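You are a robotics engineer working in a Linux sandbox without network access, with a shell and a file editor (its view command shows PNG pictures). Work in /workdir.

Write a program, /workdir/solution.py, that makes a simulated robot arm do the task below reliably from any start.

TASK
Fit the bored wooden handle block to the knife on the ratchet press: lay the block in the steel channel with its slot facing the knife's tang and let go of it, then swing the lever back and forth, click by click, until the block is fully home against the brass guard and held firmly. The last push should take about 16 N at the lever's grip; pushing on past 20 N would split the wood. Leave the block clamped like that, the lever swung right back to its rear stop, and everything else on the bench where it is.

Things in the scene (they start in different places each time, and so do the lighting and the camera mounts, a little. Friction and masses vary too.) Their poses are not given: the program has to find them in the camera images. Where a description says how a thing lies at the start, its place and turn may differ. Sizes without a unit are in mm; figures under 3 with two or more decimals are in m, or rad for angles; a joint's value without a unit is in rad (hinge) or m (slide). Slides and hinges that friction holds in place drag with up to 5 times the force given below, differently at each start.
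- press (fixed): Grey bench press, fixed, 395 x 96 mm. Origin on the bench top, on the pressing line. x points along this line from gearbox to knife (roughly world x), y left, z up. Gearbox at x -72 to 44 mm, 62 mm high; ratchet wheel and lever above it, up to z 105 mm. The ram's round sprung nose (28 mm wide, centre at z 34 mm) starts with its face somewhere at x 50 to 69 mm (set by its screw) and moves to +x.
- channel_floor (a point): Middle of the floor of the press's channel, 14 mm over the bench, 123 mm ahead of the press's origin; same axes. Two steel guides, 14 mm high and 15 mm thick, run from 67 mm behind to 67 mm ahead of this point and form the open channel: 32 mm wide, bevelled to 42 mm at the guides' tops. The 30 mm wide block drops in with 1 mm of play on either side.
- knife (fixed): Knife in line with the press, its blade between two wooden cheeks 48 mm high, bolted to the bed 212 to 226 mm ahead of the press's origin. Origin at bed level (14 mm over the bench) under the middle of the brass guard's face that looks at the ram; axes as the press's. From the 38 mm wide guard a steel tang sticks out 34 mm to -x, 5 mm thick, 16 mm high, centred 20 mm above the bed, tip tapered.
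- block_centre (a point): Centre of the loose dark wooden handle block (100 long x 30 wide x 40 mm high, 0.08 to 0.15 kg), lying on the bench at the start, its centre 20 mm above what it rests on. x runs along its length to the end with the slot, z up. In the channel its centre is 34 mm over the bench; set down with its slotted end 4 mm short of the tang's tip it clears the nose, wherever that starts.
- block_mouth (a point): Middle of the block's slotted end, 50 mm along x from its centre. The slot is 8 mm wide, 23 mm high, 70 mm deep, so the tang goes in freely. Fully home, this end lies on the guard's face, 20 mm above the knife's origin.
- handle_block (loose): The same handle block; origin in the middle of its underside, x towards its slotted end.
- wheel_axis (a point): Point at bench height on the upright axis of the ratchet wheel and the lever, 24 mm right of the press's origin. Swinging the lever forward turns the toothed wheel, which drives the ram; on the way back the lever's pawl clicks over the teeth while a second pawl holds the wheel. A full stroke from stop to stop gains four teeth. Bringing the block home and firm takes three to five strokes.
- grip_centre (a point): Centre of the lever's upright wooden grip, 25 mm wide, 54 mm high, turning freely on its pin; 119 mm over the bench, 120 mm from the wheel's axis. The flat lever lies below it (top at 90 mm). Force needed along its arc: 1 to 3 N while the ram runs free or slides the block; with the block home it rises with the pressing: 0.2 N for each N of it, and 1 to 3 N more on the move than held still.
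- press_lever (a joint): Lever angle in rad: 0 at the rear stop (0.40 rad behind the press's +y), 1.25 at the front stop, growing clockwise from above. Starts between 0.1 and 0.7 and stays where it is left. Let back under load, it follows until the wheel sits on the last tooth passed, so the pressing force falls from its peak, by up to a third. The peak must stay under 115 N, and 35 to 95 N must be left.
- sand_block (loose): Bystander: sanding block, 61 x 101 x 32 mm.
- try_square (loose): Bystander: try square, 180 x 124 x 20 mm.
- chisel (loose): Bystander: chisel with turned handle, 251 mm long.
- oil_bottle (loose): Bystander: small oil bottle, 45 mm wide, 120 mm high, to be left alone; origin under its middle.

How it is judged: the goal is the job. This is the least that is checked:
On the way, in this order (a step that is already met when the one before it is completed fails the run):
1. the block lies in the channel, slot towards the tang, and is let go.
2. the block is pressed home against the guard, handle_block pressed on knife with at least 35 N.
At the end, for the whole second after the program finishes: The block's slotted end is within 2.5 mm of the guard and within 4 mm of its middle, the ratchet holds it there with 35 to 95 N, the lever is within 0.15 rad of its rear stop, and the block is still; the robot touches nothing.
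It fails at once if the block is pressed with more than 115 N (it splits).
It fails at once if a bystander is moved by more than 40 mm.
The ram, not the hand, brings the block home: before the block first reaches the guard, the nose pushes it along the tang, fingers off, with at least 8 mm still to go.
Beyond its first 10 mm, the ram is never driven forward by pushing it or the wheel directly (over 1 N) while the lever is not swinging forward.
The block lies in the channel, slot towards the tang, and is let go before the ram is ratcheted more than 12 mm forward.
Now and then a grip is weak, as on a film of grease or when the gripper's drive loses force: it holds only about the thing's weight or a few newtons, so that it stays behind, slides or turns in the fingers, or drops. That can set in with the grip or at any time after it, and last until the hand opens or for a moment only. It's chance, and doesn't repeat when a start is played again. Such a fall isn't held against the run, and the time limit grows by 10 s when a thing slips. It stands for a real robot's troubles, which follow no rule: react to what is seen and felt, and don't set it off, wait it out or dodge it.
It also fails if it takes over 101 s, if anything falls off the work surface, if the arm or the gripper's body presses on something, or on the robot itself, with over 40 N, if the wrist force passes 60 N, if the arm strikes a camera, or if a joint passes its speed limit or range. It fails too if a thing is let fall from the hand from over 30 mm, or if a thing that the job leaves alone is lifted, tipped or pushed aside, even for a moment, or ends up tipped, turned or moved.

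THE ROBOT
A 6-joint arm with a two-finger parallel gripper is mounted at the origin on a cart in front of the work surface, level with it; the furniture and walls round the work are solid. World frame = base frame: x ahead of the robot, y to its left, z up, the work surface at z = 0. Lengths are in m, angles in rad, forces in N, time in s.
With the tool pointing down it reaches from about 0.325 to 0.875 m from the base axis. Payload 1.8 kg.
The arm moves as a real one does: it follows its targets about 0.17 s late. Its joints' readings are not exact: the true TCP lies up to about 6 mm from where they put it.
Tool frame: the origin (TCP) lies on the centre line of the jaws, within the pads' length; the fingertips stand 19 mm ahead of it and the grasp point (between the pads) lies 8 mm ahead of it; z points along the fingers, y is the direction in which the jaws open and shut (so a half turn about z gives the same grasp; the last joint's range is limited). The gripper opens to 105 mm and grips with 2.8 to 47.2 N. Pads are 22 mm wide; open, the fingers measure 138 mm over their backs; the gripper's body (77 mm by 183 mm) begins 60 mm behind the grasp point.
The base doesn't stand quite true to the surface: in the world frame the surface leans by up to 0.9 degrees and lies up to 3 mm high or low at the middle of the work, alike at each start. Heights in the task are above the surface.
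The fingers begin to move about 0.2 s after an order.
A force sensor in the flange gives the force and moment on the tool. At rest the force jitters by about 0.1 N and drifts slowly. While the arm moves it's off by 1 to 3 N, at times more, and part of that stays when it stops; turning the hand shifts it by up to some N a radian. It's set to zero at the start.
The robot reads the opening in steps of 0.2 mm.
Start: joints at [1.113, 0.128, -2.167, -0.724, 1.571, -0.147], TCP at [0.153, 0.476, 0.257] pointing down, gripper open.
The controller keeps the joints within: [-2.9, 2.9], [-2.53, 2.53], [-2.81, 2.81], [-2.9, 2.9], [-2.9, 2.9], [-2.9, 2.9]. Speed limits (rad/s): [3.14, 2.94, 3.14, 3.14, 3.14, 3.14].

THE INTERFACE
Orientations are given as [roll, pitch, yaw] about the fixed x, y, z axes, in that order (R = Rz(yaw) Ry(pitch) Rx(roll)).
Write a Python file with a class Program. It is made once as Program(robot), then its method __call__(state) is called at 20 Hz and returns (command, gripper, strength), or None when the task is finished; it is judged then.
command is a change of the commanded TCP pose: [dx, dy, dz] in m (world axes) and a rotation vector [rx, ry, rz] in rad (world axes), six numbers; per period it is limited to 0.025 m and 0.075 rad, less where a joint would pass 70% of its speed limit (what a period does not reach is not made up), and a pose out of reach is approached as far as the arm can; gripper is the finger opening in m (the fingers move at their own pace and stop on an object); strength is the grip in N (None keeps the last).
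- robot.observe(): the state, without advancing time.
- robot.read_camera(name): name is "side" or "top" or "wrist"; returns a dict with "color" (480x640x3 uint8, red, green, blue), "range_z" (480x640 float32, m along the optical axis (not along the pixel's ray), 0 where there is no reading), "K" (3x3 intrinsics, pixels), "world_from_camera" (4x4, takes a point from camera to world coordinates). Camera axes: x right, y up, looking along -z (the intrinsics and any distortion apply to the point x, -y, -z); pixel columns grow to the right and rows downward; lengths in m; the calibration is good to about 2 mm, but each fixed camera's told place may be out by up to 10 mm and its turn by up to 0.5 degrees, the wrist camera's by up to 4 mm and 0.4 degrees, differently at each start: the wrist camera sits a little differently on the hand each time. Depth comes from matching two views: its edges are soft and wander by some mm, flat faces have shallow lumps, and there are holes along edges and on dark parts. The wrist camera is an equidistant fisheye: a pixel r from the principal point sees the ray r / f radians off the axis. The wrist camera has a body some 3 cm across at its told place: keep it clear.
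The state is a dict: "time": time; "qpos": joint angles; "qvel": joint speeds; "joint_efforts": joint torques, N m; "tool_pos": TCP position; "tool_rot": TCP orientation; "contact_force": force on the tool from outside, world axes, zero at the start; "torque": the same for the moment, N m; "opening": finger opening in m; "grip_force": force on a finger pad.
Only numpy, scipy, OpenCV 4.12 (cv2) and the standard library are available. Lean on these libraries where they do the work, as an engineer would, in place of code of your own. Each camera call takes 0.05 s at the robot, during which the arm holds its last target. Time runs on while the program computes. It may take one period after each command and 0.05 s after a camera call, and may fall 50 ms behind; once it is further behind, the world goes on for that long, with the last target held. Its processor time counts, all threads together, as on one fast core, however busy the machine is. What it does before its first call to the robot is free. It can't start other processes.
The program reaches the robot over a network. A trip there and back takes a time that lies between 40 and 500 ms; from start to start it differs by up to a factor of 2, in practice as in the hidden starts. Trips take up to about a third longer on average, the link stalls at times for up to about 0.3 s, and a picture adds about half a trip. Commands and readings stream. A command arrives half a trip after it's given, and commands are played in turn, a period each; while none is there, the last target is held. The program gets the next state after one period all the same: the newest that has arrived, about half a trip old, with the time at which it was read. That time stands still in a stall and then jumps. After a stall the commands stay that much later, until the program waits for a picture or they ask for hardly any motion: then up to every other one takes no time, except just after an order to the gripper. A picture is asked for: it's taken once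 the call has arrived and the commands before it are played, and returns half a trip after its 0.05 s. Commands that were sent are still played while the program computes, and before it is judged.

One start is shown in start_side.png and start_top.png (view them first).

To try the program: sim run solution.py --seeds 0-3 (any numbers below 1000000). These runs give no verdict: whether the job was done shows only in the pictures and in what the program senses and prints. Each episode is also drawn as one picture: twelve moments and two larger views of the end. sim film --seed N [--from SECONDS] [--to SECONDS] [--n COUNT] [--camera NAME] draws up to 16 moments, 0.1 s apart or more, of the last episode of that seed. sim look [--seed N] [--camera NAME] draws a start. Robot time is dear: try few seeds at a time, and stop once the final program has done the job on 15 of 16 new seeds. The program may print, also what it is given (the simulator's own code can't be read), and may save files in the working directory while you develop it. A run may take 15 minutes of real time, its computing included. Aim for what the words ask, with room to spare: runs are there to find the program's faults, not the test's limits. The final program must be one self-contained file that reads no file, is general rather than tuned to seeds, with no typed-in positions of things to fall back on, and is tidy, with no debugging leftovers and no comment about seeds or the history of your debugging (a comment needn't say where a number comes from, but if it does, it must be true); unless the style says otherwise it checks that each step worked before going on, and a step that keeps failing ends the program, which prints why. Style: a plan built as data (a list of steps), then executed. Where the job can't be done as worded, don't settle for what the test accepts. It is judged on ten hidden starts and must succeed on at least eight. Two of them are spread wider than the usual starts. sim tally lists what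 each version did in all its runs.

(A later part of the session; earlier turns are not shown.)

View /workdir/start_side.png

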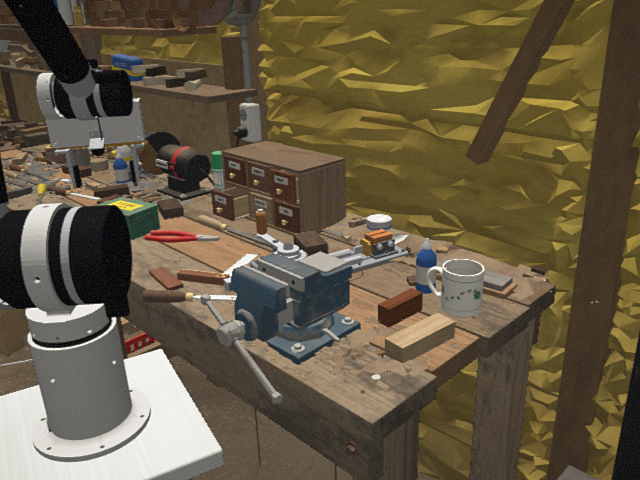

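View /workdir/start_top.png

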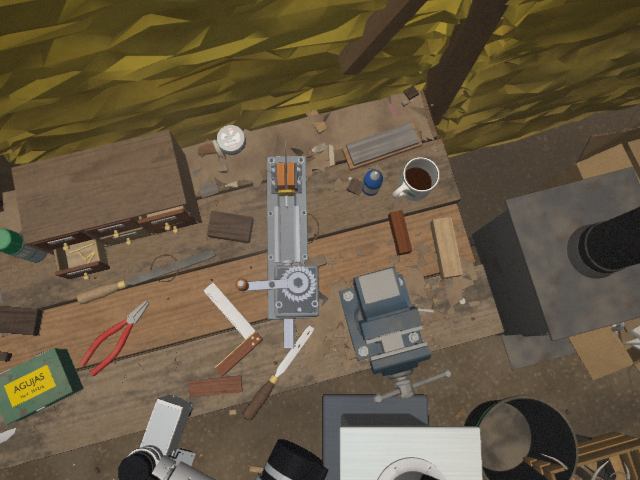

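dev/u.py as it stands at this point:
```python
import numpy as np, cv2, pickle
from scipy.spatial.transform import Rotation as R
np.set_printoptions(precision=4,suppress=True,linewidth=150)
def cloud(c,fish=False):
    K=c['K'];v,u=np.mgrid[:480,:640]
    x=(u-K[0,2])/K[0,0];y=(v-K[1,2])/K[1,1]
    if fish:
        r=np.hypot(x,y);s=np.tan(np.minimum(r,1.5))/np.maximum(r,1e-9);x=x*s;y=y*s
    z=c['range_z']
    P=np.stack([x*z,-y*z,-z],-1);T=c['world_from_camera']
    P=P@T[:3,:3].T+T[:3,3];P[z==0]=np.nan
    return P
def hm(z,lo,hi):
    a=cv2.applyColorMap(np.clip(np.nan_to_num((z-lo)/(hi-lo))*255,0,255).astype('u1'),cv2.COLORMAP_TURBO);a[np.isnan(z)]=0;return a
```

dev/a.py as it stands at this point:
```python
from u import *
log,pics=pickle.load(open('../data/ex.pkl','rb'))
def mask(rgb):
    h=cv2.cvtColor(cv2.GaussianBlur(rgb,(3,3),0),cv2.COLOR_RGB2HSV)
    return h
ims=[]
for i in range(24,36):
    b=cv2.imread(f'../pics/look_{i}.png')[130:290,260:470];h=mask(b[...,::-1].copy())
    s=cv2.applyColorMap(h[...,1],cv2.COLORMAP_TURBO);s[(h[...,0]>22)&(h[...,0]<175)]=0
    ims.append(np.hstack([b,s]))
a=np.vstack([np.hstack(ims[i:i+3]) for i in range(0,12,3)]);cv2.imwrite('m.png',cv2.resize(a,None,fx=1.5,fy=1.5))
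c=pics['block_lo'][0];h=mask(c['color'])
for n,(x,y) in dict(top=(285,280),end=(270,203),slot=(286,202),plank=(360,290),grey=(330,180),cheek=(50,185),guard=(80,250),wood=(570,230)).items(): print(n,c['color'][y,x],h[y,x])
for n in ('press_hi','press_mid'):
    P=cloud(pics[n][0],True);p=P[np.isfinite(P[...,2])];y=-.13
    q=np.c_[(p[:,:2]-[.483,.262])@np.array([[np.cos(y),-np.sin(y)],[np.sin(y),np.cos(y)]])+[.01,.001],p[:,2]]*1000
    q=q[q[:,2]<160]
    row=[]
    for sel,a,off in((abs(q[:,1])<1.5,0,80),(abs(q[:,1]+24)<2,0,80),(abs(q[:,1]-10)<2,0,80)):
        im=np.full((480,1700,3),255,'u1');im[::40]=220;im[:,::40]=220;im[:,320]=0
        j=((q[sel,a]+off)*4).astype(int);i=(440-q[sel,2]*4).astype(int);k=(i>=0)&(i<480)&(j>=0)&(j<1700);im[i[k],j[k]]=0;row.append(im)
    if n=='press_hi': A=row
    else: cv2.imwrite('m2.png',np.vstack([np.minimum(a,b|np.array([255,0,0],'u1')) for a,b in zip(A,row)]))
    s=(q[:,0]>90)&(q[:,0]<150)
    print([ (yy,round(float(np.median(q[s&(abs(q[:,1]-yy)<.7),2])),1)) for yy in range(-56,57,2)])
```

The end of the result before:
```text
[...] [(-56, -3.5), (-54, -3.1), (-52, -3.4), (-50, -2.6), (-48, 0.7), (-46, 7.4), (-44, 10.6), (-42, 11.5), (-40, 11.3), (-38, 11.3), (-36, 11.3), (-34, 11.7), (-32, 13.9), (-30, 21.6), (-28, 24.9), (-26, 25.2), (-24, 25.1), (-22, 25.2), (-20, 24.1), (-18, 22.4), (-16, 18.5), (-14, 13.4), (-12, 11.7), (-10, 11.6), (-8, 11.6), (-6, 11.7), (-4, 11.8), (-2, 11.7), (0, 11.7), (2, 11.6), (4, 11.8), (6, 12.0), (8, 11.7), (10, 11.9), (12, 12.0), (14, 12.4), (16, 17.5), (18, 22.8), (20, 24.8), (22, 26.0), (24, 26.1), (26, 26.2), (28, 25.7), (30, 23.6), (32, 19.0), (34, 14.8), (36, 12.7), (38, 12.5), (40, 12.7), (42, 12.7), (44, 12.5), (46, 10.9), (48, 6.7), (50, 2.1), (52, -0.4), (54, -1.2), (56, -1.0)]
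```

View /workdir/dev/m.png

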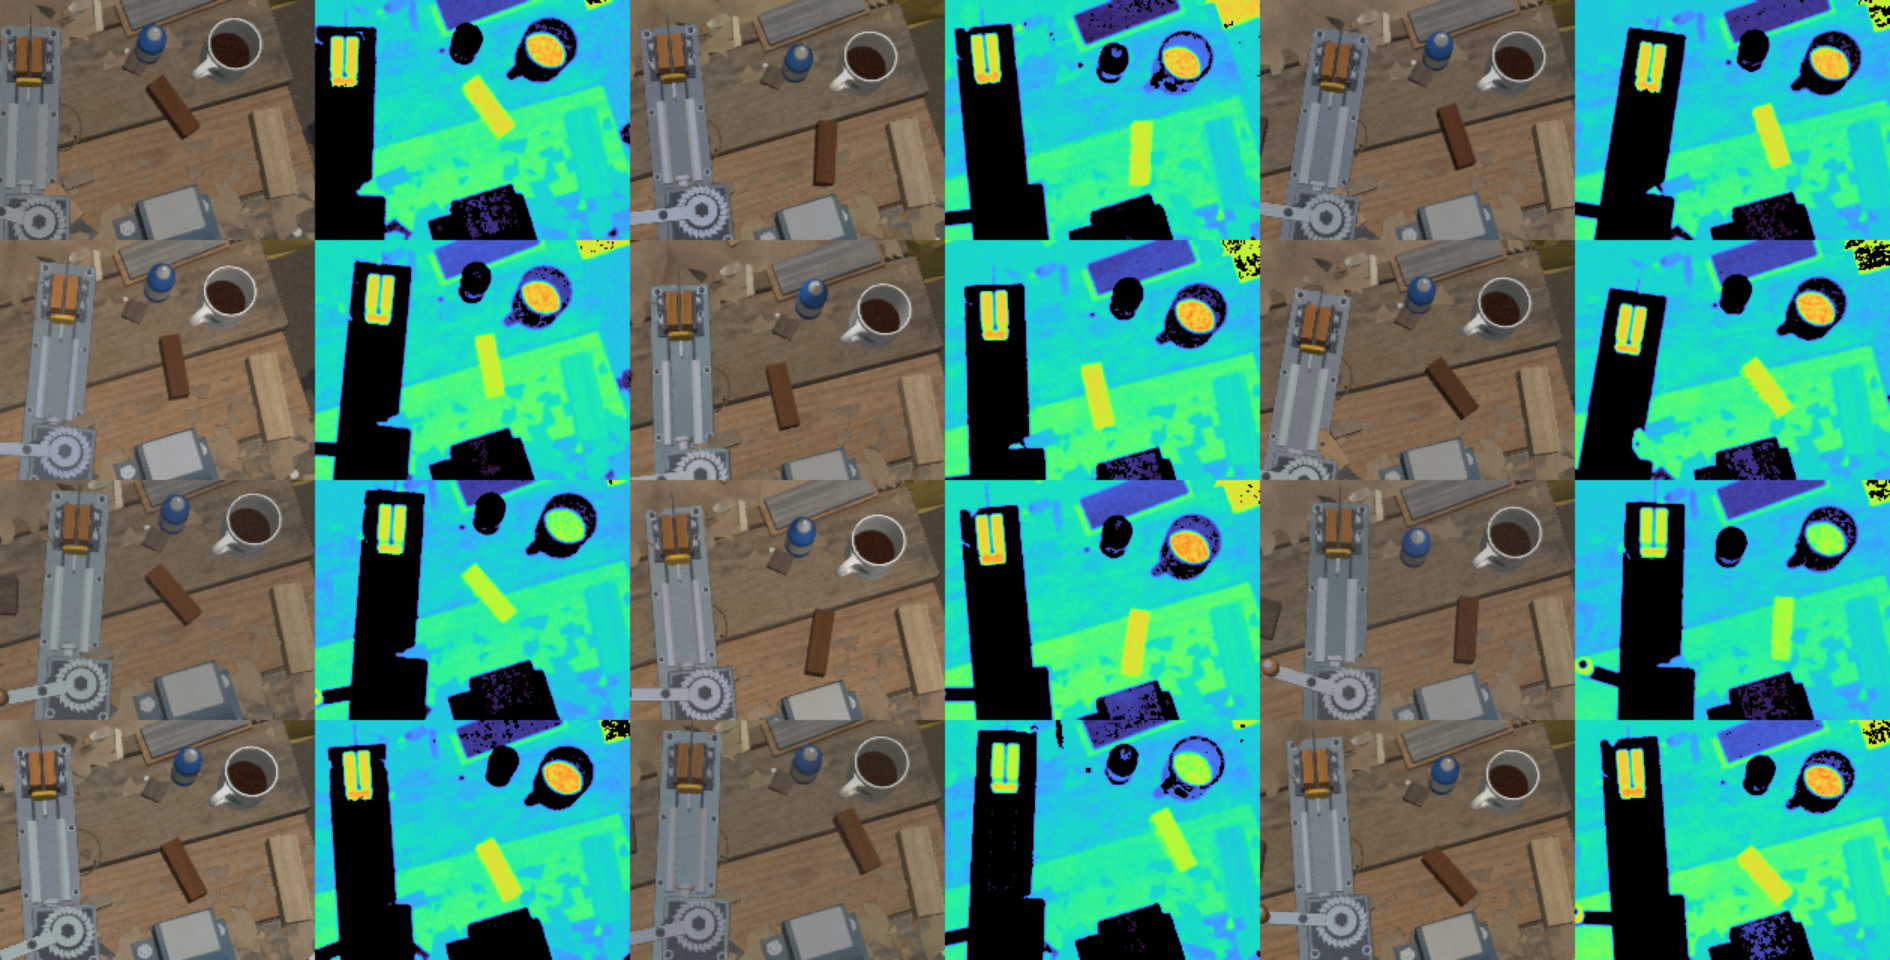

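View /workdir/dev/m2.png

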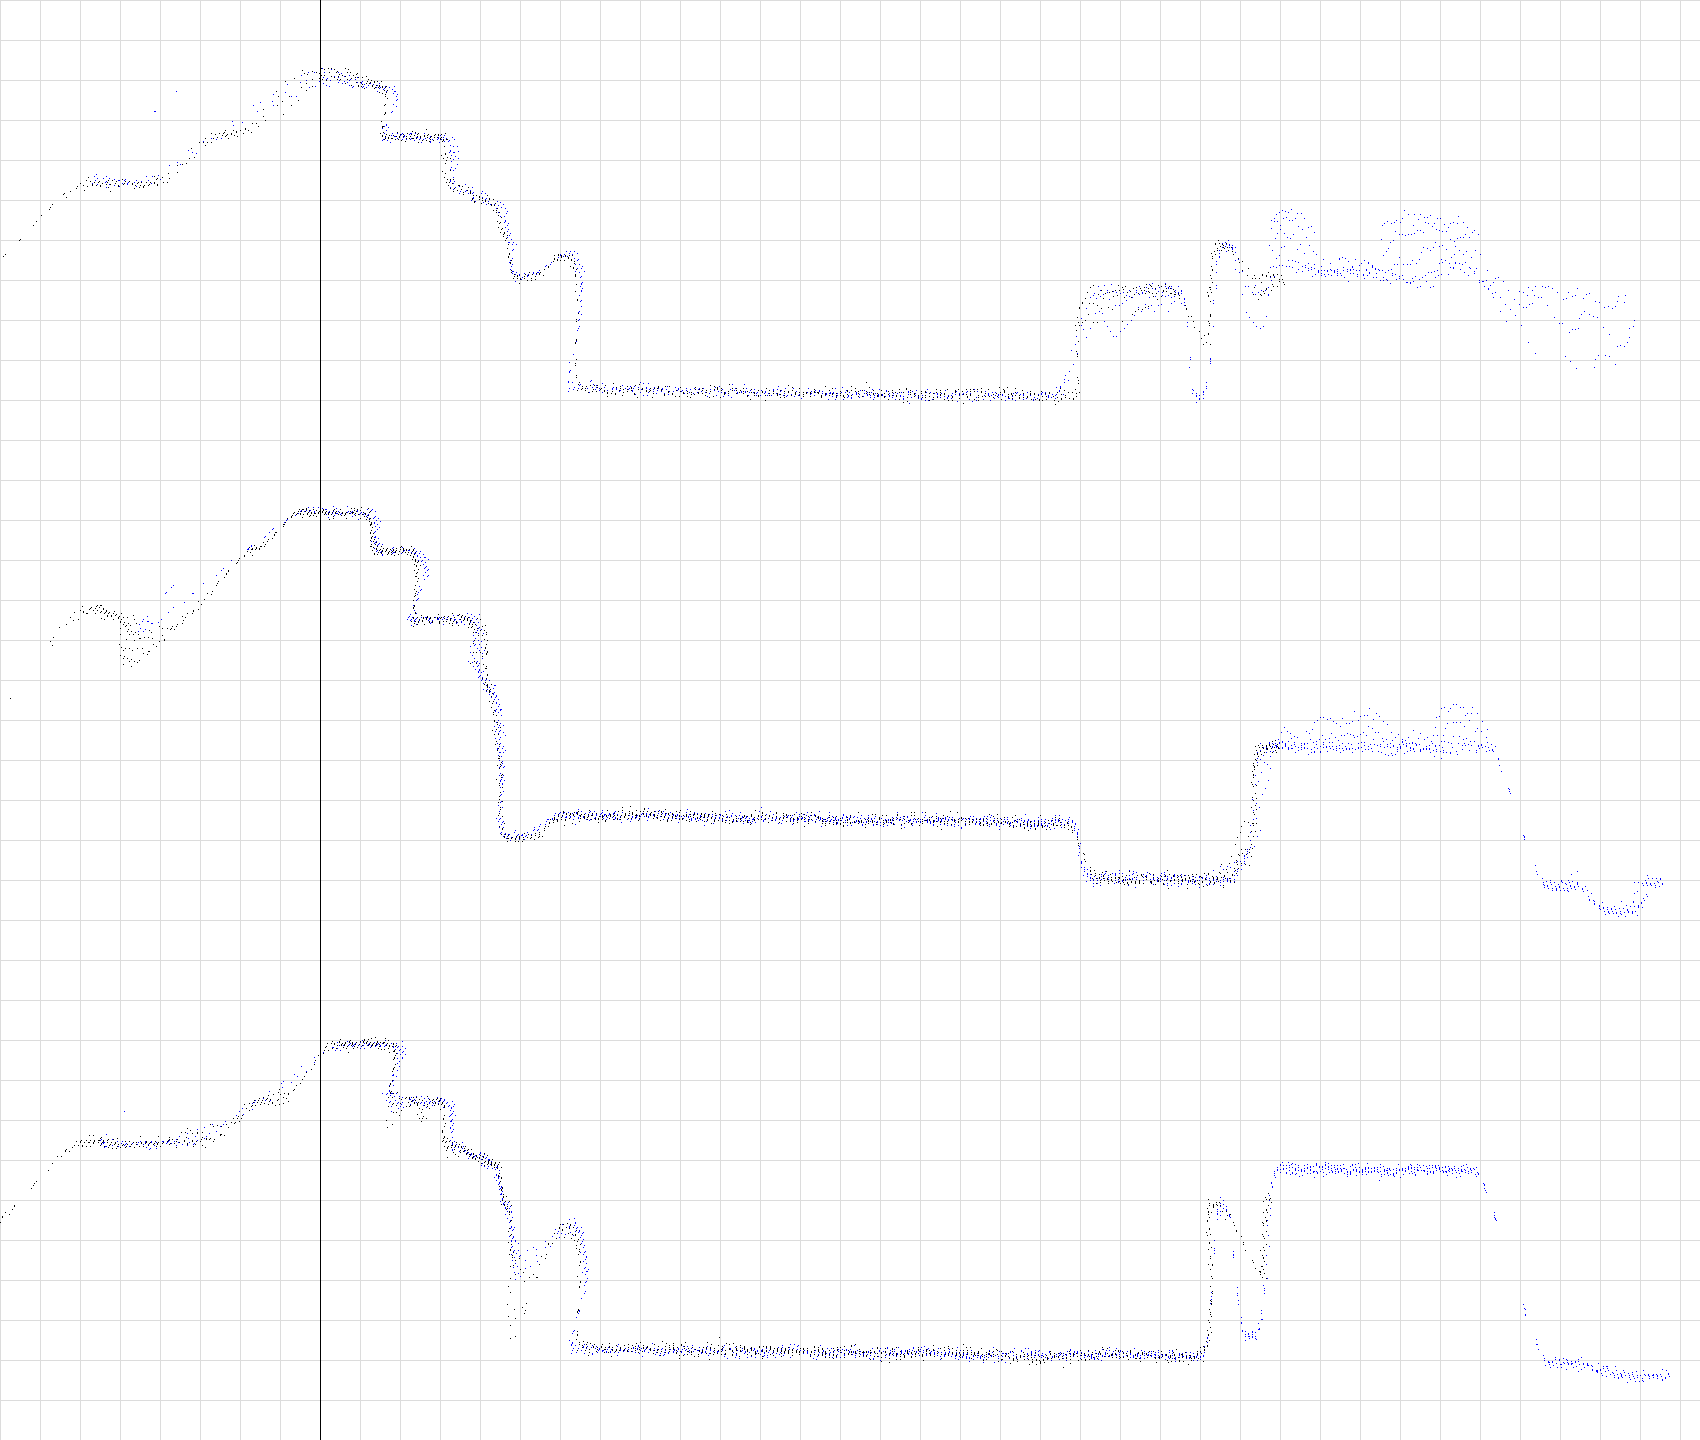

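```bash
cd /workdir; cat > solution.py <<'E'
"""Fit the handle block to the knife on the ratchet press.

The job is the list PLAN at the end of the file. Each step is a generator that yields one arm
command per period and raises StepFailed if what it sees or feels is not what it should be.
Lengths are in m, angles in rad, forces in N.
"""
from collections import Counter, deque, namedtuple

import cv2
import numpy as np
from scipy import ndimage
from scipy.optimize import least_squares
from scipy.spatial.transform import Rotation

PERIOD = 0.05
HOLD = np.zeros(6)
UP = np.array([0.0, 0.0, 1.0])

# The press, in its own frame. Boxes are (x0, x1, y0, y1, top), discs (radius, top).
BED_TOP = 0.014
PRESS_BOXES = [(-0.072, 0.323, -0.048, 0.048, BED_TOP),
               (-0.072, 0.044, -0.066, 0.030, 0.062),
               (0.056, 0.190, 0.0165, 0.031, 0.028),
               (0.056, 0.190, -0.031, -0.0165, 0.028)]
WHEEL_DISCS = [(0.039, 0.0755), (0.0235, 0.0925), (0.012, 0.102)]
KNIFE_BOXES = [(0.0, 0.007, -0.019, 0.019, 0.052),
               (0.014, 0.069, -0.0205, 0.0205, 0.062),
               (0.010, 0.072, -0.0265, 0.0265, 0.050),
               (-0.034, 0.0, -0.0025, 0.0025, 0.042)]
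GUARD_X_RANGE = (0.212, 0.226)
TANG_LENGTH = 0.034
WHEEL_AXIS = np.array([0.0, -0.024, 0.0])
LEVER_RADIUS = 0.120
LEVER_REAR_BEARING = np.pi / 2 + 0.40
LEVER_TRAVEL = 1.25
GRIP_WIDTH = 0.025
GRIP_HEIGHT = 0.121
BLOCK_LENGTH, BLOCK_WIDTH, BLOCK_HEIGHT = 0.100, 0.030, 0.040

# The hand, in the tool frame.
FINGERTIP = 0.019
PAD_FRONT = 0.011
PAD_ROOT = -0.0295
BODY_START = -0.052
BODY_HALF = np.array([0.0385, 0.0915])
WIDE_OPEN = 0.105

# How the job is done.
APPROACH_OPENING = 0.060
BLOCK_BITE = 0.019            # how far the fingertips reach below the block's top
BLOCK_STRENGTH = 20.0
LEVER_STRENGTH = 35.0
CARRY_CLEARANCE = 0.070       # block's underside over the bench
TRAVEL_HEIGHT = 0.200
LAST_PUSH = 16.5
STROKE_REAR, STROKE_FRONT = 0.03, 1.21
MAX_STROKES = 8


class StepFailed(Exception):
    """A step did not have the effect it should."""


class Frame:
    """A rigid pose."""

    def __init__(self, pos=(0.0, 0.0, 0.0), rot=None):
        self.pos = np.array(pos, float)
        self.rot = Rotation.identity() if rot is None else rot

    def __mul__(self, other):
        return Frame(self.to_parent(other.pos), self.rot * other.rot)

    def inv(self):
        return Frame(-self.rot.inv().apply(self.pos), self.rot.inv())

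    def to_parent(self, points):
        return np.asarray(points) @ self.rot.as_matrix().T + self.pos

    def to_local(self, points):
        return (np.asarray(points) - self.pos) @ self.rot.as_matrix()

    def shifted(self, offset):
        return Frame(self.pos + offset, self.rot)

    def axis(self, index):
        return self.rot.as_matrix()[:, index]

    @property
    def yaw(self):
        return np.arctan2(self.axis(0)[1], self.axis(0)[0])


def turn(yaw):
    return Rotation.from_euler("z", yaw)


def down(yaw=0.0):
    return Rotation.from_euler("xyz", [np.pi, 0.0, yaw])


def tool_frame(state):
    return Frame(state["tool_pos"], Rotation.from_euler("xyz", state["tool_rot"]))


# ---------------------------------------------------------------------------- seeing

class Picture:
    """A camera reading as a coloured point cloud (NaN where there is no depth)."""

    def __init__(self, reading, rays, fisheye):
        pose = np.asarray(reading["world_from_camera"], float)
        self.camera = Frame(pose[:3, 3], Rotation.from_matrix(pose[:3, :3]))
        self.color = np.ascontiguousarray(reading["color"])
        self.K, self.rays, self.fisheye = reading["K"], rays, fisheye
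        depth = np.where(reading["range_z"] > 0, reading["range_z"], np.nan)
        self.local = rays * depth[..., None]
        self.tool = None

    @staticmethod
    def pixel_rays(K, shape, fisheye):
        rows, cols = np.indices(shape)
        x, y = (cols - K[0, 2]) / K[0, 0], (rows - K[1, 2]) / K[1, 1]
        angle = np.maximum(np.hypot(x, y), 1e-9)
        scale = np.tan(angle) / angle if fisheye else 1.0
        return np.dstack([x * scale, -y * scale, -np.ones(shape)]).astype(np.float32)

    def points(self, frame):
        view = frame.inv() * self.camera
        return cv2.transform(self.local, np.c_[view.rot.as_matrix(), view.pos])

    def brightness_at(self, world_points):
        p = self.camera.to_local(world_points) * [1, -1, -1]
        pixels, _ = cv2.fisheye.projectPoints(p[None], np.zeros(3), np.zeros(3), self.K, np.zeros(4))
        return ndimage.map_coordinates(self.color[..., 0].astype(float), pixels[0].T[::-1], order=1)


def subsample(points, count):
    return points[::max(1, len(points) // count)].astype(float)


def dominant_plane(points, tolerance, min_upright):
    """Point and normal of the upward-facing plane that holds most of the points, or None."""
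    points = subsample(points, 1500)
    a, b, c = points[np.random.default_rng(0).integers(len(points), size=(3, 150))]
    normals = np.cross(b - a, c - a)
    normals /= np.linalg.norm(normals, axis=1, keepdims=True) + 1e-15
    near = np.abs(points @ normals.T - np.sum(a * normals, axis=1)) < tolerance
    support = near.sum(axis=0) * (np.abs(normals[:, 2]) > min_upright)
    if support.max() < 20:
        return None
    inliers = near[:, support.argmax()]
    for _ in range(3):
        centre = points[inliers].mean(axis=0)
        normal = np.linalg.eigh(np.cov(points[inliers].T))[1][:, 0]
        inliers = np.abs((points - centre) @ normal) < tolerance
    return centre, normal * np.sign(normal[2])


def plane_frame(centre, normal):
    return Frame(centre, Rotation.align_vectors([normal], [UP])[0])


def mount_error(picture, tool):
    """Shift of the wrist camera, in the tool frame, that puts the open fingers where they are."""
    points = picture.points(tool)
    dark = picture.color.max(axis=2) < 45
    x, y, z = np.moveaxis(points, 2, 0)
    finger = (np.abs(y) > 0.040) & (np.abs(y) < 0.075) & (np.abs(x) < 0.020)
    sides = [finger & (y * sign > 0) & ~dark & (z > -0.055) & (z < -0.036) & (np.abs(x) < 0.004)
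             for sign in (1, -1)]
    front = finger & dark & (z > -0.020) & (z < 0.005) & (x > 0.005)
    root = finger & dark & (z > -0.040) & (z < -0.022) & (np.abs(x) < 0.005)
    if min(part.sum() for part in sides + [front, root]) < 30:
        raise StepFailed("the wrist camera does not see the fingers")
    middle = (np.percentile(y[sides[0]], 30) + np.percentile(y[sides[1]], 70)) / 2
    return np.array([PAD_FRONT - np.percentile(x[front], 60), -middle,
                     PAD_ROOT - np.percentile(z[root], 30)])


def press_solids(x, y, guard_x):
    """For each part of the press: its outline's signed distance from (x, y), and its top."""
    for boxes, shift in ((PRESS_BOXES, 0.0), (KNIFE_BOXES, guard_x)):
        for x0, x1, y0, y1, top in boxes:
            yield np.maximum(np.maximum(x0 + shift - x, x - x1 - shift), np.maximum(y0 - y, y - y1)), top
    from_axis = np.hypot(x - WHEEL_AXIS[0], y - WHEEL_AXIS[1])
    for radius, top in WHEEL_DISCS:
        yield from_axis - radius, top


def press_distance(points, guard_x):
    """Signed distance of points in the press's frame from the press and the bench under it."""
    x, y, z = points.T
    distance = z
    for outline, top in press_solids(x, y, guard_x):
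        distance = np.minimum(distance, np.maximum(outline, z - top))
    return distance


def search_press(picture):
    """Rough pose of the press: match its relief against a height map of the robot's reach."""
    points = picture.points(Frame()).reshape(-1, 3)
    reach = np.hypot(points[:, 0], points[:, 1])
    points = points[(reach > 0.25) & (reach < 0.95) & (points[:, 0] > 0.2) & (points[:, 2] > -0.03)]
    plane = dominant_plane(points[points[:, 2] < 0.03], 0.004, 0.99)
    if plane is None:
        raise StepFailed("the bench is not in the top camera's view")
    bench = plane_frame(*plane)
    points = bench.to_local(points)
    cell = 0.005
    corner = points[:, :2].min(axis=0)
    index = ((points[:, :2] - corner) / cell).astype(int)
    relief = np.zeros(index.max(axis=0) + 1, np.float32)
    np.maximum.at(relief, tuple(index.T), np.minimum(points[:, 2], 0.12))

    grid = np.dstack(np.mgrid[-20:72, -48:48]) * cell
    matches = []
    for yaw in np.arange(-0.6, 0.61, 0.04):
        x, y = np.moveaxis(grid @ turn(yaw).as_matrix()[:2, :2], 2, 0)
        parts = [np.where(outline < 0, top, 0) for outline, top in press_solids(x, y, np.mean(GUARD_X_RANGE))]
        model = cv2.GaussianBlur(np.max(parts, axis=0).astype(np.float32), (0, 0), 0.8)
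        mask = (x > -0.085) & (x < 0.335) & (y > -0.080) & (y < 0.062)
        cost = cv2.matchTemplate(relief, model, cv2.TM_SQDIFF, mask=mask.astype(np.float32)) / mask.sum()
        best = np.unravel_index(cost.argmin(), cost.shape)
        matches.append((cost[best], yaw, corner + (np.array(best) + 0.5) * cell - grid[0, 0]))
    cost, yaw, place = min(matches, key=lambda match: match[0])
    if np.sqrt(cost) > 0.018:
        raise StepFailed("nothing on the bench has the press's shape")
    return bench * Frame([*place, 0.0], turn(yaw))


def fit_press(picture, press, guard_x, scales=(0.001,), firm_rotation=False):
    """Refine the press's pose and the guard's place on it from a wrist picture."""
    cloud = picture.points(press)[::2, ::2].reshape(-1, 3)
    x, y, z = cloud.T
    cloud = subsample(cloud[(x > -0.05) & (x < 0.31) & (np.abs(y) < 0.062) & (z < 0.11) & (z > -0.02)], 5000)
    weights = np.r_[np.zeros(3), np.full(3, 3.0 if firm_rotation else 0.0), 0.02]

    def change(p):
        return Frame(p[:3], Rotation.from_rotvec(p[3:6]))

    def distance(p, points):
        return press_distance(change(p).to_local(points), guard_x + p[6])

    p = np.zeros(7)
    for scale in scales:
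        near = cloud[np.abs(distance(p, cloud)) < 5 * scale]
        if len(near) < 500:
            raise StepFailed("the press is not where it was seen before")

        def residuals(q):
            d = distance(q, near) / scale
            return np.r_[np.sign(d) * np.sqrt(np.log1p(d * d)), weights * q / scale]

        p = least_squares(residuals, p, x_scale=[1, 1, 1, 8, 8, 8, 1], ftol=1e-4, max_nfev=12).x
    if np.mean(np.abs(distance(p, near)) < 0.0015) < 0.6:
        raise StepFailed("the press's shape does not fit the picture")
    return press * change(p), guard_x + p[6]


def find_nose(picture, press):
    """x of the face of the ram's nose."""
    x, y, z = picture.points(press).reshape(-1, 3).T
    nose = (np.abs(y) < 0.008) & (z > 0.036) & (z < 0.050) & (x > 0.046) & (x < 0.080)
    if nose.sum() < 10:
        raise StepFailed("the ram's nose is not to be seen")
    return np.percentile(x[nose], 92)


def lever_point(angle, radius=LEVER_RADIUS, height=GRIP_HEIGHT):
    bearing = LEVER_REAR_BEARING - angle
    return WHEEL_AXIS + [radius * np.cos(bearing), radius * np.sin(bearing), height]


def lever_angle(points):
    offset = points - WHEEL_AXIS
    return LEVER_REAR_BEARING - np.arctan2(offset[..., 1], offset[..., 0])


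def find_lever(picture, press):
    """The lever's angle, from the upright grip at its end."""
    points = picture.points(press).reshape(-1, 3)
    points = points[(points[:, 2] > 0.105) & (points[:, 2] < 0.150)]
    radius = np.linalg.norm((points - WHEEL_AXIS)[:, :2], axis=1)
    angle = lever_angle(points)
    angle = angle[(np.abs(radius - LEVER_RADIUS) < 0.016) & (angle > -0.2) & (angle < LEVER_TRAVEL + 0.2)]
    if len(angle) < 15:
        raise StepFailed("the lever's grip is not to be seen")
    return np.mean(np.percentile(angle[np.abs(angle - np.median(angle)) < 0.2], [10, 90]))


# top: frame in the middle of the upper face, x along the length, z out of the face
Block = namedtuple("Block", "top length width")


def find_block(picture, press, guard_x, heading, tolerance=0.0015):
    """The dark red wooden thing whose upper face is most like the block's, or None.

    Of the two directions along its length, x is the one nearer to the world yaw `heading`.
    """
    hue, saturation, value = cv2.split(cv2.cvtColor(cv2.blur(picture.color, (3, 3)), cv2.COLOR_RGB2HSV))
    wood = ((hue < 18) | (hue > 175)) & (saturation > 118) & (value > 25)
    points = picture.points(press)
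    x, y, z = np.moveaxis(points, 2, 0)
    knife = (x > guard_x + 0.001) & (x < guard_x + 0.08) & (np.abs(y) < 0.03) & (z < 0.068)
    mask = wood & ~knife & (z > 0.012) & (z < 0.16) & (np.hypot(x - 0.12, y) < 0.45)
    labels, _ = ndimage.label(ndimage.binary_opening(ndimage.binary_closing(mask)) & mask)
    sizes = np.bincount(labels.ravel())[1:]
    found = []
    for label in np.argsort(-sizes)[:8] + 1:
        part = labels == label
        plane = dominant_plane(points[part], tolerance, 0.7) if sizes[label - 1] > 150 else None
        if plane is None or plane[0][2] < 0.024:
            continue
        face = press * plane_frame(*plane)
        outline = face_outline(picture, face, part, wood, value, tolerance)
        if len(outline) < 100:
            continue
        centre, (length, width), degrees = cv2.minAreaRect(outline.astype(np.float32))
        if length < width:
            length, width, degrees = width, length, degrees + 90
        top = face * Frame([*centre, 0.0], turn(np.radians(degrees)))
        if np.cos(top.yaw - heading) < 0:
            top = top * Frame(rot=turn(np.pi))
        misfit = abs(length - BLOCK_LENGTH) + 2 * min(abs(width - BLOCK_WIDTH), abs(width - BLOCK_HEIGHT))
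        if misfit < 0.03:
            found.append((misfit + abs(plane[0][2] - BLOCK_HEIGHT) / 2, Block(top, length, width)))
    return min(found, key=lambda item: item[0])[1] if found else None


def face_outline(picture, face, part, wood, value, tolerance):
    """Points of a flat face in its own plane; depth picks the face, colour sharpens its edges."""
    flat = part & (np.abs(picture.points(face)[..., 2]) < 1.5 * tolerance)
    shade = np.median(value[flat])
    alike = wood & (np.abs(value - shade) < 0.22 * shade)
    pixels = ndimage.binary_opening(ndimage.binary_dilation(flat & alike, iterations=5, mask=alike))
    view = face.inv() * picture.camera
    rays = view.rot.apply(picture.rays[pixels].astype(float))
    return (view.pos - rays * (view.pos[2] / rays[:, 2:]))[:, :2]


def slot_contrast(picture, block):
    """How much the middle of the block's +x end differs in brightness from the wood beside it."""
    def patch(ys):
        spots = [(BLOCK_LENGTH / 2, y, z) for y in ys for z in np.linspace(-0.026, -0.016, 6)]
        return np.median(picture.brightness_at(block.top.to_parent(spots)))

    middle = patch([-0.0015, 0.0, 0.0015])
    flanks = [patch(side * np.array([0.008, 0.0095, 0.011])) for side in (1, -1)]
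    return min(abs(middle - flank) / max(middle, flank, 1.0) for flank in flanks)


# ---------------------------------------------------------------------------- moving

class Arm:
    """The commanded pose, the latest readings, and motions as generators of commands."""

    def __init__(self, robot):
        self.robot = robot
        self.state = self.target = None
        self.opening, self.strength = WIDE_OPEN, BLOCK_STRENGTH
        self.forces = deque(maxlen=8)
        self.force_zero = np.zeros(3)
        self.rays = {}
        self.told_mount = self.mount = None

    def update(self, state):
        self.state = state
        self.forces.append(np.array(state["contact_force"]))
        if self.target is None:
            self.target = self.pose

    @property
    def pose(self):
        return tool_frame(self.state)

    def force(self, samples=3):
        return np.mean(list(self.forces)[-samples:], axis=0) - self.force_zero

    def tare(self):
        self.force_zero = np.mean(list(self.forces)[-5:], axis=0)

    def look(self, name="wrist"):
        reading = self.robot.read_camera(name)
        fisheye = name == "wrist"
        if name not in self.rays:
            self.rays[name] = Picture.pixel_rays(reading["K"], reading["range_z"].shape, fisheye)
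        picture = Picture(reading, self.rays[name], fisheye)
        if fisheye and self.mount is not None:
            picture.tool = picture.camera * self.told_mount.inv()
            picture.camera = picture.tool * self.mount
        return picture

    def step_to(self, pose):
        command = np.r_[pose.pos - self.target.pos, (pose.rot * self.target.rot.inv()).as_rotvec()]
        self.target = pose
        return command

    def wait(self, seconds):
        for _ in range(round(seconds / PERIOD)):
            yield HOLD

    def glide(self, goal, speed=0.25, watch=None):
        """A straight move that starts and ends smoothly; `watch` is called every period."""
        start = self.target
        shift, spin = goal.pos - start.pos, (goal.rot * start.rot.inv()).as_rotvec()
        length, angle = np.linalg.norm(shift), np.linalg.norm(spin)
        seconds = max(length / speed, angle / 0.8, 2.2 * np.sqrt(length), 0.1)
        for t in np.linspace(0, 1, int(seconds / PERIOD) + 2)[1:]:
            if watch:
                watch()
            share = t * t * (3 - 2 * t)
            yield self.step_to(Frame(start.pos + share * shift, Rotation.from_rotvec(share * spin) * start.rot))

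    def settle(self, tolerance=0.0015, timeout=1.5, watch=None):
        """Wait until the readings show the arm at rest at its target; returns whether they did."""
        for _ in range(round(timeout / PERIOD)):
            if watch:
                watch()
            if (np.linalg.norm(self.pose.pos - self.target.pos) < tolerance
                    and np.abs(self.state["qvel"]).max() < 0.03):
                return True
            yield HOLD
        return False

    def move(self, goal, speed=0.25, tolerance=0.002, watch=None):
        """Move through free space and stop at the goal."""
        for _ in range(3):
            yield from self.glide(goal, speed, watch)
            yield from self.settle(tolerance, watch=watch)
            if np.linalg.norm(self.pose.pos - goal.pos) < 2 * tolerance:
                return
            yield from self.wait(0.5)
            self.target = self.pose
        raise StepFailed("the arm does not reach its goal")

    def rise(self, height):
        if self.target.pos[2] < height:
            yield from self.glide(self.target.shifted(UP * (height - self.target.pos[2])))

    def open_to(self, opening):
        self.opening = opening
        for _ in range(50):
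            yield HOLD
            if self.state["opening"] > opening - 0.008:
                return
        raise StepFailed("the fingers do not open")

    def close(self, strength):
        """Close until the fingers have stopped; returns the opening."""
        self.opening, self.strength = 0.0, strength
        before = self.state["opening"]
        recent = deque(maxlen=4)
        for _ in range(60):
            yield HOLD
            if not recent or self.state["time"] > recent[-1][0]:
                recent.append((self.state["time"], self.state["opening"]))
            openings = [opening for _, opening in recent]
            if len(recent) == recent.maxlen and np.ptp(openings) < 0.0005 and openings[-1] < before - 0.003:
                break
        return self.state["opening"]


# ---------------------------------------------------------------------------- the job

class Job:
    """What is known about the scene, and the steps of the plan."""

    def __init__(self, arm):
        self.arm = arm
        self.press = self.block = self.obstacles = None
        self.guard_x = np.mean(GUARD_X_RANGE)
        self.nose_x = self.lever = None
        self.block_in_hand = self.pick_pose = None
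        self.firm = False
        self.load = 0.0
        self.strokes = 0

    def over_press(self, x, y, z, yaw=0.0):
        return self.press * Frame([x, y, z], down(yaw))

    def see_block(self, picture, heading):
        return find_block(picture, self.press, self.guard_x, heading)

    def refit_press(self, picture):
        self.press, self.guard_x = fit_press(picture, self.press, self.guard_x, firm_rotation=True)

    # -- finding things

    def calibrate_camera(self):
        arm = self.arm
        picture = arm.look()
        arm.told_mount = arm.pose.inv() * picture.camera
        arm.mount = arm.told_mount.shifted(mount_error(picture, arm.pose))
        yield HOLD

    def survey_bench(self):
        picture = self.arm.look("top")
        self.press = search_press(picture)
        self.block = find_block(picture, self.press, self.guard_x, self.press.yaw, tolerance=0.005)
        if self.block is None:
            raise StepFailed("the top camera does not see the block")
        self.lever = find_lever(picture, self.press)
        points = picture.points(self.press).reshape(-1, 3)
        self.obstacles = points[(points[:, 2] > 0.07) & (np.hypot(points[:, 0] - 0.12, points[:, 1]) < 0.45)]
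        yield HOLD

    def measure_press(self):
        yield from self.arm.move(self.over_press(0.11, 0.02, TRAVEL_HEIGHT))
        picture = self.arm.look()
        rough = self.press
        self.press, self.guard_x = fit_press(picture, rough, self.guard_x, scales=(0.004, 0.001))
        if not GUARD_X_RANGE[0] - 0.004 < self.guard_x < GUARD_X_RANGE[1] + 0.004:
            raise StepFailed("the knife is not where it can be on the press")
        self.nose_x = find_nose(picture, self.press)
        self.block = self.block._replace(top=self.press * rough.inv() * self.block.top)

    # -- the block

    def measure_block(self):
        arm = self.arm
        arm.opening = APPROACH_OPENING
        top = self.block.top
        place = top.to_parent([0.04, 0.0, 0.0])
        yield from arm.move(Frame([place[0], place[1], 0.165], down(top.yaw)))
        picture = arm.look()
        block = self.see_block(picture, top.yaw)
        if block is None:
            raise StepFailed("the wrist camera does not see the block")
        self.block = block
        print("slot", slot_contrast(picture, block))

    def grasp_pose(self):
        """The grasp nearest the block's middle at which the gripper's body stays clear."""
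        obstacles = self.press.to_parent(self.obstacles)

        def pose(offset):
            return self.block.top * Frame([offset, 0.0, FINGERTIP - BLOCK_BITE], down())

        def clearance(offset):
            points = pose(offset).to_local(obstacles)
            points = points[points[:, 2] < BODY_START + 0.012]
            gaps = np.sort(np.max(np.abs(points[:, :2]) - BODY_HALF, axis=1))
            return min(gaps[3], 0.015) if len(gaps) > 3 else 0.015

        offset = max(sorted(np.arange(-0.03, 0.031, 0.005), key=abs), key=clearance)
        if clearance(offset) < 0.0:
            raise StepFailed("there is no room for the hand at the block")
        return pose(offset)

    def watch_for_bump(self):
        if np.linalg.norm(self.arm.force()) > 12.0:
            raise StepFailed("the hand bumped into something")

    def watch_block(self):
        if abs(self.arm.state["opening"] - BLOCK_WIDTH) > 0.005:
            raise StepFailed("the block is not between the fingers")

    def pick_block(self):
        arm = self.arm
        self.pick_pose = grasp = self.grasp_pose()
        arm.tare()
        yield from arm.glide(grasp.shifted(UP * (arm.target.pos[2] - 0.02 - grasp.pos[2])))
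        yield from arm.move(grasp, speed=0.10, tolerance=0.0015, watch=self.watch_for_bump)
        yield from arm.close(BLOCK_STRENGTH)
        self.watch_block()
        self.block_in_hand = grasp.inv() * self.block.top
        yield from arm.glide(grasp.shifted(UP * CARRY_CLEARANCE), watch=self.watch_block)

    def seat(self, height=0.0):
        """Tool pose that holds the block `height` over its place between the nose and the tang."""
        tip = self.guard_x - TANG_LENGTH
        gap = np.clip((tip - self.nose_x - BLOCK_LENGTH) / 2, 0.004, 0.007)
        top = Frame([tip - gap - BLOCK_LENGTH / 2, 0.0, BED_TOP + BLOCK_HEIGHT + height])
        return self.press * top * self.block_in_hand.inv()

    def carry_block(self):
        arm = self.arm
        yield from arm.glide(self.seat(CARRY_CLEARANCE - BED_TOP), watch=self.watch_block)
        yield from arm.move(self.seat(0.045), watch=self.watch_block)
        picture = arm.look()
        self.refit_press(picture)
        block = self.see_block(picture, self.press.yaw)
        if block is None:
            raise StepFailed("the block is not to be seen in the hand")
        held = picture.tool.inv() * block.top * Frame([(block.length - BLOCK_LENGTH) / 2, 0.0, 0.0])
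        print("held", held.pos, (held.rot * down()).as_rotvec(), block.length, block.width)
        pitch = (held.rot * down()).as_rotvec()[1]
        self.block_in_hand = Frame(held.pos * [1, 0, 1], Rotation.from_rotvec([0, pitch, 0]) * down())

    def lay_block(self):
        arm = self.arm
        yield from arm.glide(self.seat(0.036), watch=self.watch_block)
        yield from arm.settle(watch=self.watch_block)
        arm.tare()
        yield from arm.glide(self.seat(), speed=0.025, watch=self.watch_for_bump)
        yield from arm.settle(timeout=0.8)
        yield from arm.open_to(0.050)
        yield from arm.rise(0.11)

    def check_block(self):
        arm = self.arm
        yield from arm.move(self.over_press(0.12, 0.02, TRAVEL_HEIGHT - 0.02))
        picture = arm.look()
        self.refit_press(picture)
        block = self.see_block(picture, self.press.yaw)
        if block is None:
            raise StepFailed("the block is not to be seen")
        top = self.press.inv() * block.top
        print("laid", top.pos, top.rot.as_rotvec(), block.length, block.width, self.guard_x, self.nose_x)

    # -- the lever

    def lever_pose(self, angle, height=GRIP_HEIGHT):
        """The grip turns on its pin, so the hand keeps one orientation: square to mid-stroke."""
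        return self.over_press(*lever_point(angle, height=height), LEVER_REAR_BEARING - 0.55 * LEVER_TRAVEL)

    def take_lever(self):
        arm = self.arm
        arm.opening = APPROACH_OPENING
        yield from arm.move(self.lever_pose(self.lever, TRAVEL_HEIGHT - 0.01))
        picture = arm.look()
        self.refit_press(picture)
        self.lever = find_lever(picture, self.press)
        arm.tare()
        yield from arm.move(self.lever_pose(self.lever), speed=0.08, tolerance=0.0015, watch=self.watch_for_bump)
        yield from arm.wait(0.25)
        arm.tare()
        self.trim = np.zeros(3)
        opening = yield from arm.close(LEVER_STRENGTH)
        print("lever", self.lever, opening, arm.force())

    def feel_lever(self):
        """The lever's angle and the forward push on its grip; gives way to all other forces."""
        arm = self.arm
        angle = lever_angle(self.press.to_local(arm.pose.pos - self.trim))
        bearing = LEVER_REAR_BEARING - angle
        forward = self.press.rot.apply([np.sin(bearing), -np.cos(bearing), 0.0])
        force = arm.force()
        push = -force @ forward
        self.trim += np.clip((force + push * forward) * 1e-5, -2e-4, 2e-4)
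        return angle, push

    def lever_step(self, angle):
        self.lever = angle
        return self.arm.step_to(self.lever_pose(angle).shifted(self.trim))

    def swing(self, goal, limit):
        speed = 0.0
        sign = np.sign(goal - self.lever)
        while sign * (goal - self.lever) > 1e-4:
            angle, push = self.feel_lever()
            if sign * push > limit:
                return True
            left = abs(goal - self.lever)
            top = 0.6 if sign < 0 else np.clip((limit - max(push, self.load)) * 0.04, 0.1, 0.5)
            speed = min(speed + 0.1, top, np.sqrt(3 * left))
            yield self.lever_step(self.lever + sign * min(speed * PERIOD, left))
        return False

    def ratchet(self):
        arm = self.arm
        while not self.firm:
            if self.strokes >= MAX_STROKES:
                raise StepFailed("the press does not take up the load")
            self.strokes += 1
            self.firm = yield from self.swing(STROKE_FRONT, LAST_PUSH)
            yield from arm.wait(1.0 if self.firm else 0.5)
            angle, self.load = self.feel_lever()
            print("stroke", self.strokes, angle, self.load, self.trim)
            yield from self.swing(STROKE_REAR, 10)
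            yield from arm.wait(0.3)

    def park_lever(self):
        arm = self.arm
        while self.lever > -0.06:
            angle, push = self.feel_lever()
            if push < -8:
                break
            yield self.lever_step(self.lever - 0.03 * PERIOD)
        yield from arm.wait(0.5)
        print("parked", self.lever, self.feel_lever())
        yield from arm.open_to(APPROACH_OPENING)
        yield from arm.rise(TRAVEL_HEIGHT)

    def inspect(self):
        arm = self.arm
        yield from arm.move(self.over_press(0.10, 0.02, TRAVEL_HEIGHT))
        picture = arm.look()
        self.refit_press(picture)
        block = self.see_block(picture, self.press.yaw)
        top = self.press.inv() * block.top
        print("end", top.pos, block.length, self.guard_x - top.pos[0] - 0.05, find_lever(picture, self.press))


Step = namedtuple("Step", "name action")

PLAN = [
    Step("calibrate the wrist camera", Job.calibrate_camera),
    Step("survey the bench", Job.survey_bench),
    Step("measure the press", Job.measure_press),
    Step("measure the block", Job.measure_block),
    Step("pick up the block", Job.pick_block),
    Step("carry the block", Job.carry_block),
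    Step("lay the block", Job.lay_block),
    Step("check the block", Job.check_block),
    Step("take the lever", Job.take_lever),
    Step("ratchet", Job.ratchet),
    Step("park the lever", Job.park_lever),
    Step("inspect", Job.inspect),
]


class Program:
    def __init__(self, robot):
        self.arm = Arm(robot)
        self.job = Job(self.arm)
        self.commands = self.execute(PLAN)

    def __call__(self, state):
        self.arm.update(state)
        command = next(self.commands, None)
        return None if command is None else (command, self.arm.opening, self.arm.strength)

    def execute(self, plan):
        for step in plan:
            print(round(self.arm.state["time"], 1), step.name)
            try:
                yield from step.action(self.job)
            except StepFailed as failure:
                print(failure)
                return
E
cat > dev/t1.py <<'E'
import sys,time; sys.path.insert(0,'/workdir')
from u import *
import solution as S
d=pickle.load(open('../data/start0.pkl','rb'));log,pics=pickle.load(open('../data/ex.pkl','rb'))
def pic(c,f): return S.Picture(c,S.Picture.pixel_rays(c['K'],(480,640),f),f)
t=time.process_time
w=pic(d['wrist'],True);print(S.mount_error(w,S.tool_frame(d['st'])))
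for n in ('press_hi','block_hi','grip'): print(S.mount_error(pic(pics[n][0],True),S.tool_frame(pics[n][1])))
p=pic(d['top'],False);t0=t();P=S.search_press(p);print(P.pos,P.rot.as_rotvec(),t()-t0)
t0=t();b=S.find_block(p,P,.219,0,.005);print(b.top.pos,b.top.rot.as_rotvec(),b.length,b.width,S.find_lever(p,P),t()-t0)
for n,(c,s) in pics.items():
    p=pic(c,True);t0=t()
    try: Q,g=S.fit_press(p,P,.219,(.004,.001));print(n,Q.to_parent([.13,0,.014]),Q.rot.as_rotvec(),g,t()-t0);print('   nose',S.find_nose(p,Q),'lever',S.find_lever(p,Q))
    except S.StepFailed as e: print(n,e)
    t0=t();b=S.find_block(p,Q,g,0)
    if b: print('   blk',b.top.pos,b.top.rot.as_rotvec(),b.length,b.width,S.slot_contrast(p,b),t()-t0)
E
cd dev; python3 t1.py
```

```text
[ 0.0014 -0.0022 -0.0001]
[ 0.0015 -0.0022 -0.0002]
[ 0.0013 -0.0022 -0.0001]
[ 0.0015 -0.0021 -0.0001]
[0.4808 0.2611 0.0027] [ 0.0128  0.0051 -0.16  ] 0.30748916800000003
[0.6317 0.1317 0.0367] [-0.223   0.1125 -0.3829] 0.1013663187623024 0.029825497418642044 0.632403447403787 0.030816271000000173
press_hi [0.602  0.2462 0.0119] [ 0.0162  0.0168 -0.1443] 0.22270996131678922 0.09110294499999982
   nose 0.06325811 lever 0.6725765621821522
   blk [0.6225 0.1352 0.035 ] [ 0.0115  0.0195 -0.3793] 0.10079863667488098 0.030175508931279182 0.036151570750182625 0.11484231300000003
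press_lo [0.6027 0.2448 0.011 ] [ 0.0171  0.0149 -0.1345] 0.22337824978189347 0.23839224199999998
press_lo the lever's grip is not to be seen
   blk [0.6239 0.1338 0.0344] [ 0.0159  0.0156 -0.38  ] 0.09916748851537704 0.030230317264795303 0.015173844192272901 0.07421242900000014
press_mid [0.6029 0.246  0.0118] [ 0.016   0.0162 -0.1413] 0.22283938825618813 0.19418583299999992
   nose 0.06409564 lever 0.6740291940367049
   blk [0.6239 0.1344 0.0351] [ 0.0214  0.0164 -0.3803] 0.0990804061293602 0.030651407316327095 0.056391365656602827 0.14541192400000025
block_hi [0.6032 0.245  0.0123] [ 0.0162  0.0138 -0.1433] 0.22211452468788756 0.1800719110000002
block_hi the lever's grip is not to be seen
   blk [0.6235 0.1339 0.0354] [ 0.0248  0.0146 -0.3834] 0.0990205854177475 0.030839763581752777 0.4134486097274283 0.09263147699999985
block_lo [0.6011 0.2449 0.0117] [ 0.015   0.0136 -0.143 ] 0.2236541046177465 0.28764051199999985
block_lo the ram's nose is not to be seen
   blk [0.6232 0.1332 0.035 ] [ 0.0223  0.0139 -0.3851] 0.09913633018732071 0.030705848708748817 0.5149591608924188 0.10753257000000005
block_back [0.6016 0.2464 0.0125] [ 0.0162  0.0163 -0.1425] 0.22224454429890333 0.2058871899999999
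   nose 0.06364014 lever 0.6496589967595245
   blk [0.6225 0.1351 0.0357] [ 0.0258  0.0147 -0.3773] 0.10025127232074738 0.03025933913886547 0.007086496485654829 0.1286841510000003
grip [0.6036 0.2451 0.011 ] [ 0.0077  0.0219 -0.1388] 0.22297712904105266 0.2872911189999998
   nose 0.0626213 lever 0.629068540859721
   blk [0.6377 0.1295 0.0345] [-0.0062  0.0287 -0.3845] 0.07250437140464783 0.02973589487373829 0.044657931729235746 0.09157252599999977
closed [0.6042 0.245  0.0109] [ 0.0093  0.0213 -0.1409] 0.22222239131779536 0.2574517300000001
   nose 0.06158581 lever 0.6252569922826572
   blk [0.625  0.1344 0.0347] [-0.0068  0.0238 -0.3768] 0.09955239295959473 0.030234090983867645 0.17258749722573039 0.12710063100000024
```

```bash
cd /workdir; cat > dev/tail.py <<'E'

import pickle as _pk, os as _os, time as _time
_Base = Program
class _Rob:
    def __init__(s, r, o): s.r=r; s.o=o
    def observe(s): return s.r.observe()
    def read_camera(s, n):
        c=s.r.read_camera(n); s.o.pics.append((n,c,s.o.arm.state)); return c
class Program(_Base):
    def __init__(s, robot):
        s.pics=[]; s.log=[]; super().__init__(_Rob(robot,s))
        s.id=str(_time.time_ns()//1000%10**9); print('ID',s.id)
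    def __call__(s, st):
        try: out=super().__call__(st)
        except Exception:
            import traceback; print(traceback.format_exc()); out=None
        j=s.job; a=s.arm
        s.log.append(dict(st=st,target=a.target.pos.copy(),zero=a.force_zero.copy(),lever=j.lever,trim=np.array(getattr(j,'trim',np.zeros(3))),op=a.opening,
            press=None if j.press is None else (j.press.pos,j.press.rot.as_rotvec())))
        if out is None or (st['time']>108 and not hasattr(s,'dumped')):
            s.dumped=1
            print('mount', None if a.mount is None else np.round((a.mount.pos-a.told_mount.pos)*1000,1))
            _pk.dump((s.log,s.pics),open(f'/workdir/data/r{s.id}.pkl','wb'))
        return out
np.set_printoptions(precision=4,suppress=True)
E
cat > dev/go.sh <<'E'
cd /workdir; cat solution.py dev/tail.py $2 > dev/logged.py; sim run dev/logged.py --seeds $1 | tee -a dev/all.log
E
cat > dev/pl.py <<'E'
import sys; sys.path.insert(0,'/workdir')
from u import *
import solution as S
def plot(t,series,h=300,w=1800,title=''):
    im=np.full((h,w,3),255,'u1');lo=min(np.min(s) for s in series);hi=max(np.max(s) for s in series)+1e-9
    X=lambda v:(50+(v-t[0])/(t[-1]-t[0])*(w-60));Y=lambda v:(h-15-(v-lo)/(hi-lo)*(h-25))
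    st=10**np.floor(np.log10((hi-lo)/3));st*=2 if (hi-lo)/st>12 else 1
    for v in np.arange(np.ceil(lo/st)*st,hi,st): cv2.line(im,(50,int(Y(v))),(w,int(Y(v))),(220,)*3);cv2.putText(im,'%.3g'%round(v,6),(0,int(Y(v))+4),0,.4,(0,0,0))
    for v in np.arange(np.ceil(t[0]),t[-1],2): cv2.line(im,(int(X(v)),0),(int(X(v)),h),(230,)*3);cv2.putText(im,'%d'%v,(int(X(v)),h-2),0,.4,(0,0,0))
    for s,c in zip(series,[(0,0,220),(0,160,0),(220,0,0),(0,0,0)]): cv2.polylines(im,[np.c_[X(t),Y(s)].astype('i4')],False,c,1,cv2.LINE_AA)
    cv2.putText(im,title,(60,15),0,.5,(0,0,0));return im
def load(id,t0=0,t1=200):
    log,pics=pickle.load(open(f'/workdir/data/r{id}.pkl','rb'));log=[l for l in log if t0<=l['st']['time']<=t1]
    g=lambda k:np.array([l['st'][k] for l in log]);t=g('time');pr=log[-1]['press'];P=S.Frame(pr[0],R.from_rotvec(pr[1]))
    trim=np.array([l['trim'] for l in log]);ang=S.lever_angle(P.to_local(g('tool_pos')-trim));b=S.LEVER_REAR_BEARING-ang
    F=P.rot.inv().apply(g('contact_force')-np.array([l['zero'] for l in log]))
    push=-(F[:,0]*np.sin(b)-F[:,1]*np.cos(b));rad=F[:,0]*np.cos(b)+F[:,1]*np.sin(b)
    return dict(t=t,ang=ang,push=push,rad=rad,F=F,trim=trim,cmd=np.array([l['lever'] or 0 for l in log]),err=(g('tool_pos')-np.array([l['target'] for l in log])),op=g('opening'),gf=g('grip_force'),pos=g('tool_pos'),pics=pics)
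if __name__=='__main__':
    d=load(sys.argv[1],*map(float,sys.argv[2:]));t=d['t']
    cv2.imwrite('/workdir/dev/m.png',np.vstack([plot(t,[d['ang'],d['cmd']],250,title='angle, cmd'),plot(t,[d['push'],d['rad'],d['F'][:,2]],500,title='push radial z'),plot(t,list(d['trim'].T*1000),150,title='trim'),plot(t,[d['op']*1000,d['gf']],150,title='opening, grip'),plot(t,[d['pos'][:,2]*1000],150,title='z')]))
E
bash dev/go.sh 0
```

```text
seed 0: ran (49.59 s, 0.17 s of it while the program computed)
  peaks (forces smoothed over 0.04 s; joint_speed as a share of its limit): {'wrist_N': 34.88, 'joint_speed': 0.32}
  printed:
    ID 871664069
    0.0 calibrate the wrist camera
    0.2 survey the bench
    0.6 measure the press
    3.2 measure the block
    slot 0.5233462282254068
    4.6 pick up the block
    8.2 carry the block
    held [-0.0009 -0.0004  0.0025] [ 0.0116 -0.0018  0.0026] 0.09840941429138184 0.02924516052007675
    9.6 lay the block
    14.1 check the block
    laid [0.1325 0.0009 0.0535] [ 0.003  -0.0019 -0.0017] 0.09778113663196564 0.028365714475512505 0.2228578357058815 0.064455256
    15.1 take the lever
    lever 0.6304270856019187 0.024321000000000002 [-0.1402  0.1987  0.2848]
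    20.0 ratchet
    stroke 1 1.202927692903649 2.0675947149703022 [0.0005 0.0005 0.0006]
    stroke 2 1.2098379280356948 2.029204338235296 [-0.0003 -0.0015 -0.0026]
    stroke 3 1.2016713822505192 3.754798311547969 [-0.0005 -0.0005 -0.001 ]
    stroke 4 0.9512475339370754 16.80165708849605 [-0.0002  0.0001  0.0017]
    43.0 park the lever
    parked 0.00299999999999999 (np.float64(0.010536695923753392), np.float64(-17.296937936268385))
    45.6 inspect
    end [0.1724 0.0005 0.0537] 0.0968196764588356 5.666950902714907e-05 0.06836346389383197
    mount [ 1.4 -2.2 -0.1]
seed 0 drawn, picture: /workdir/pics/film_3_0.png
1 run
```

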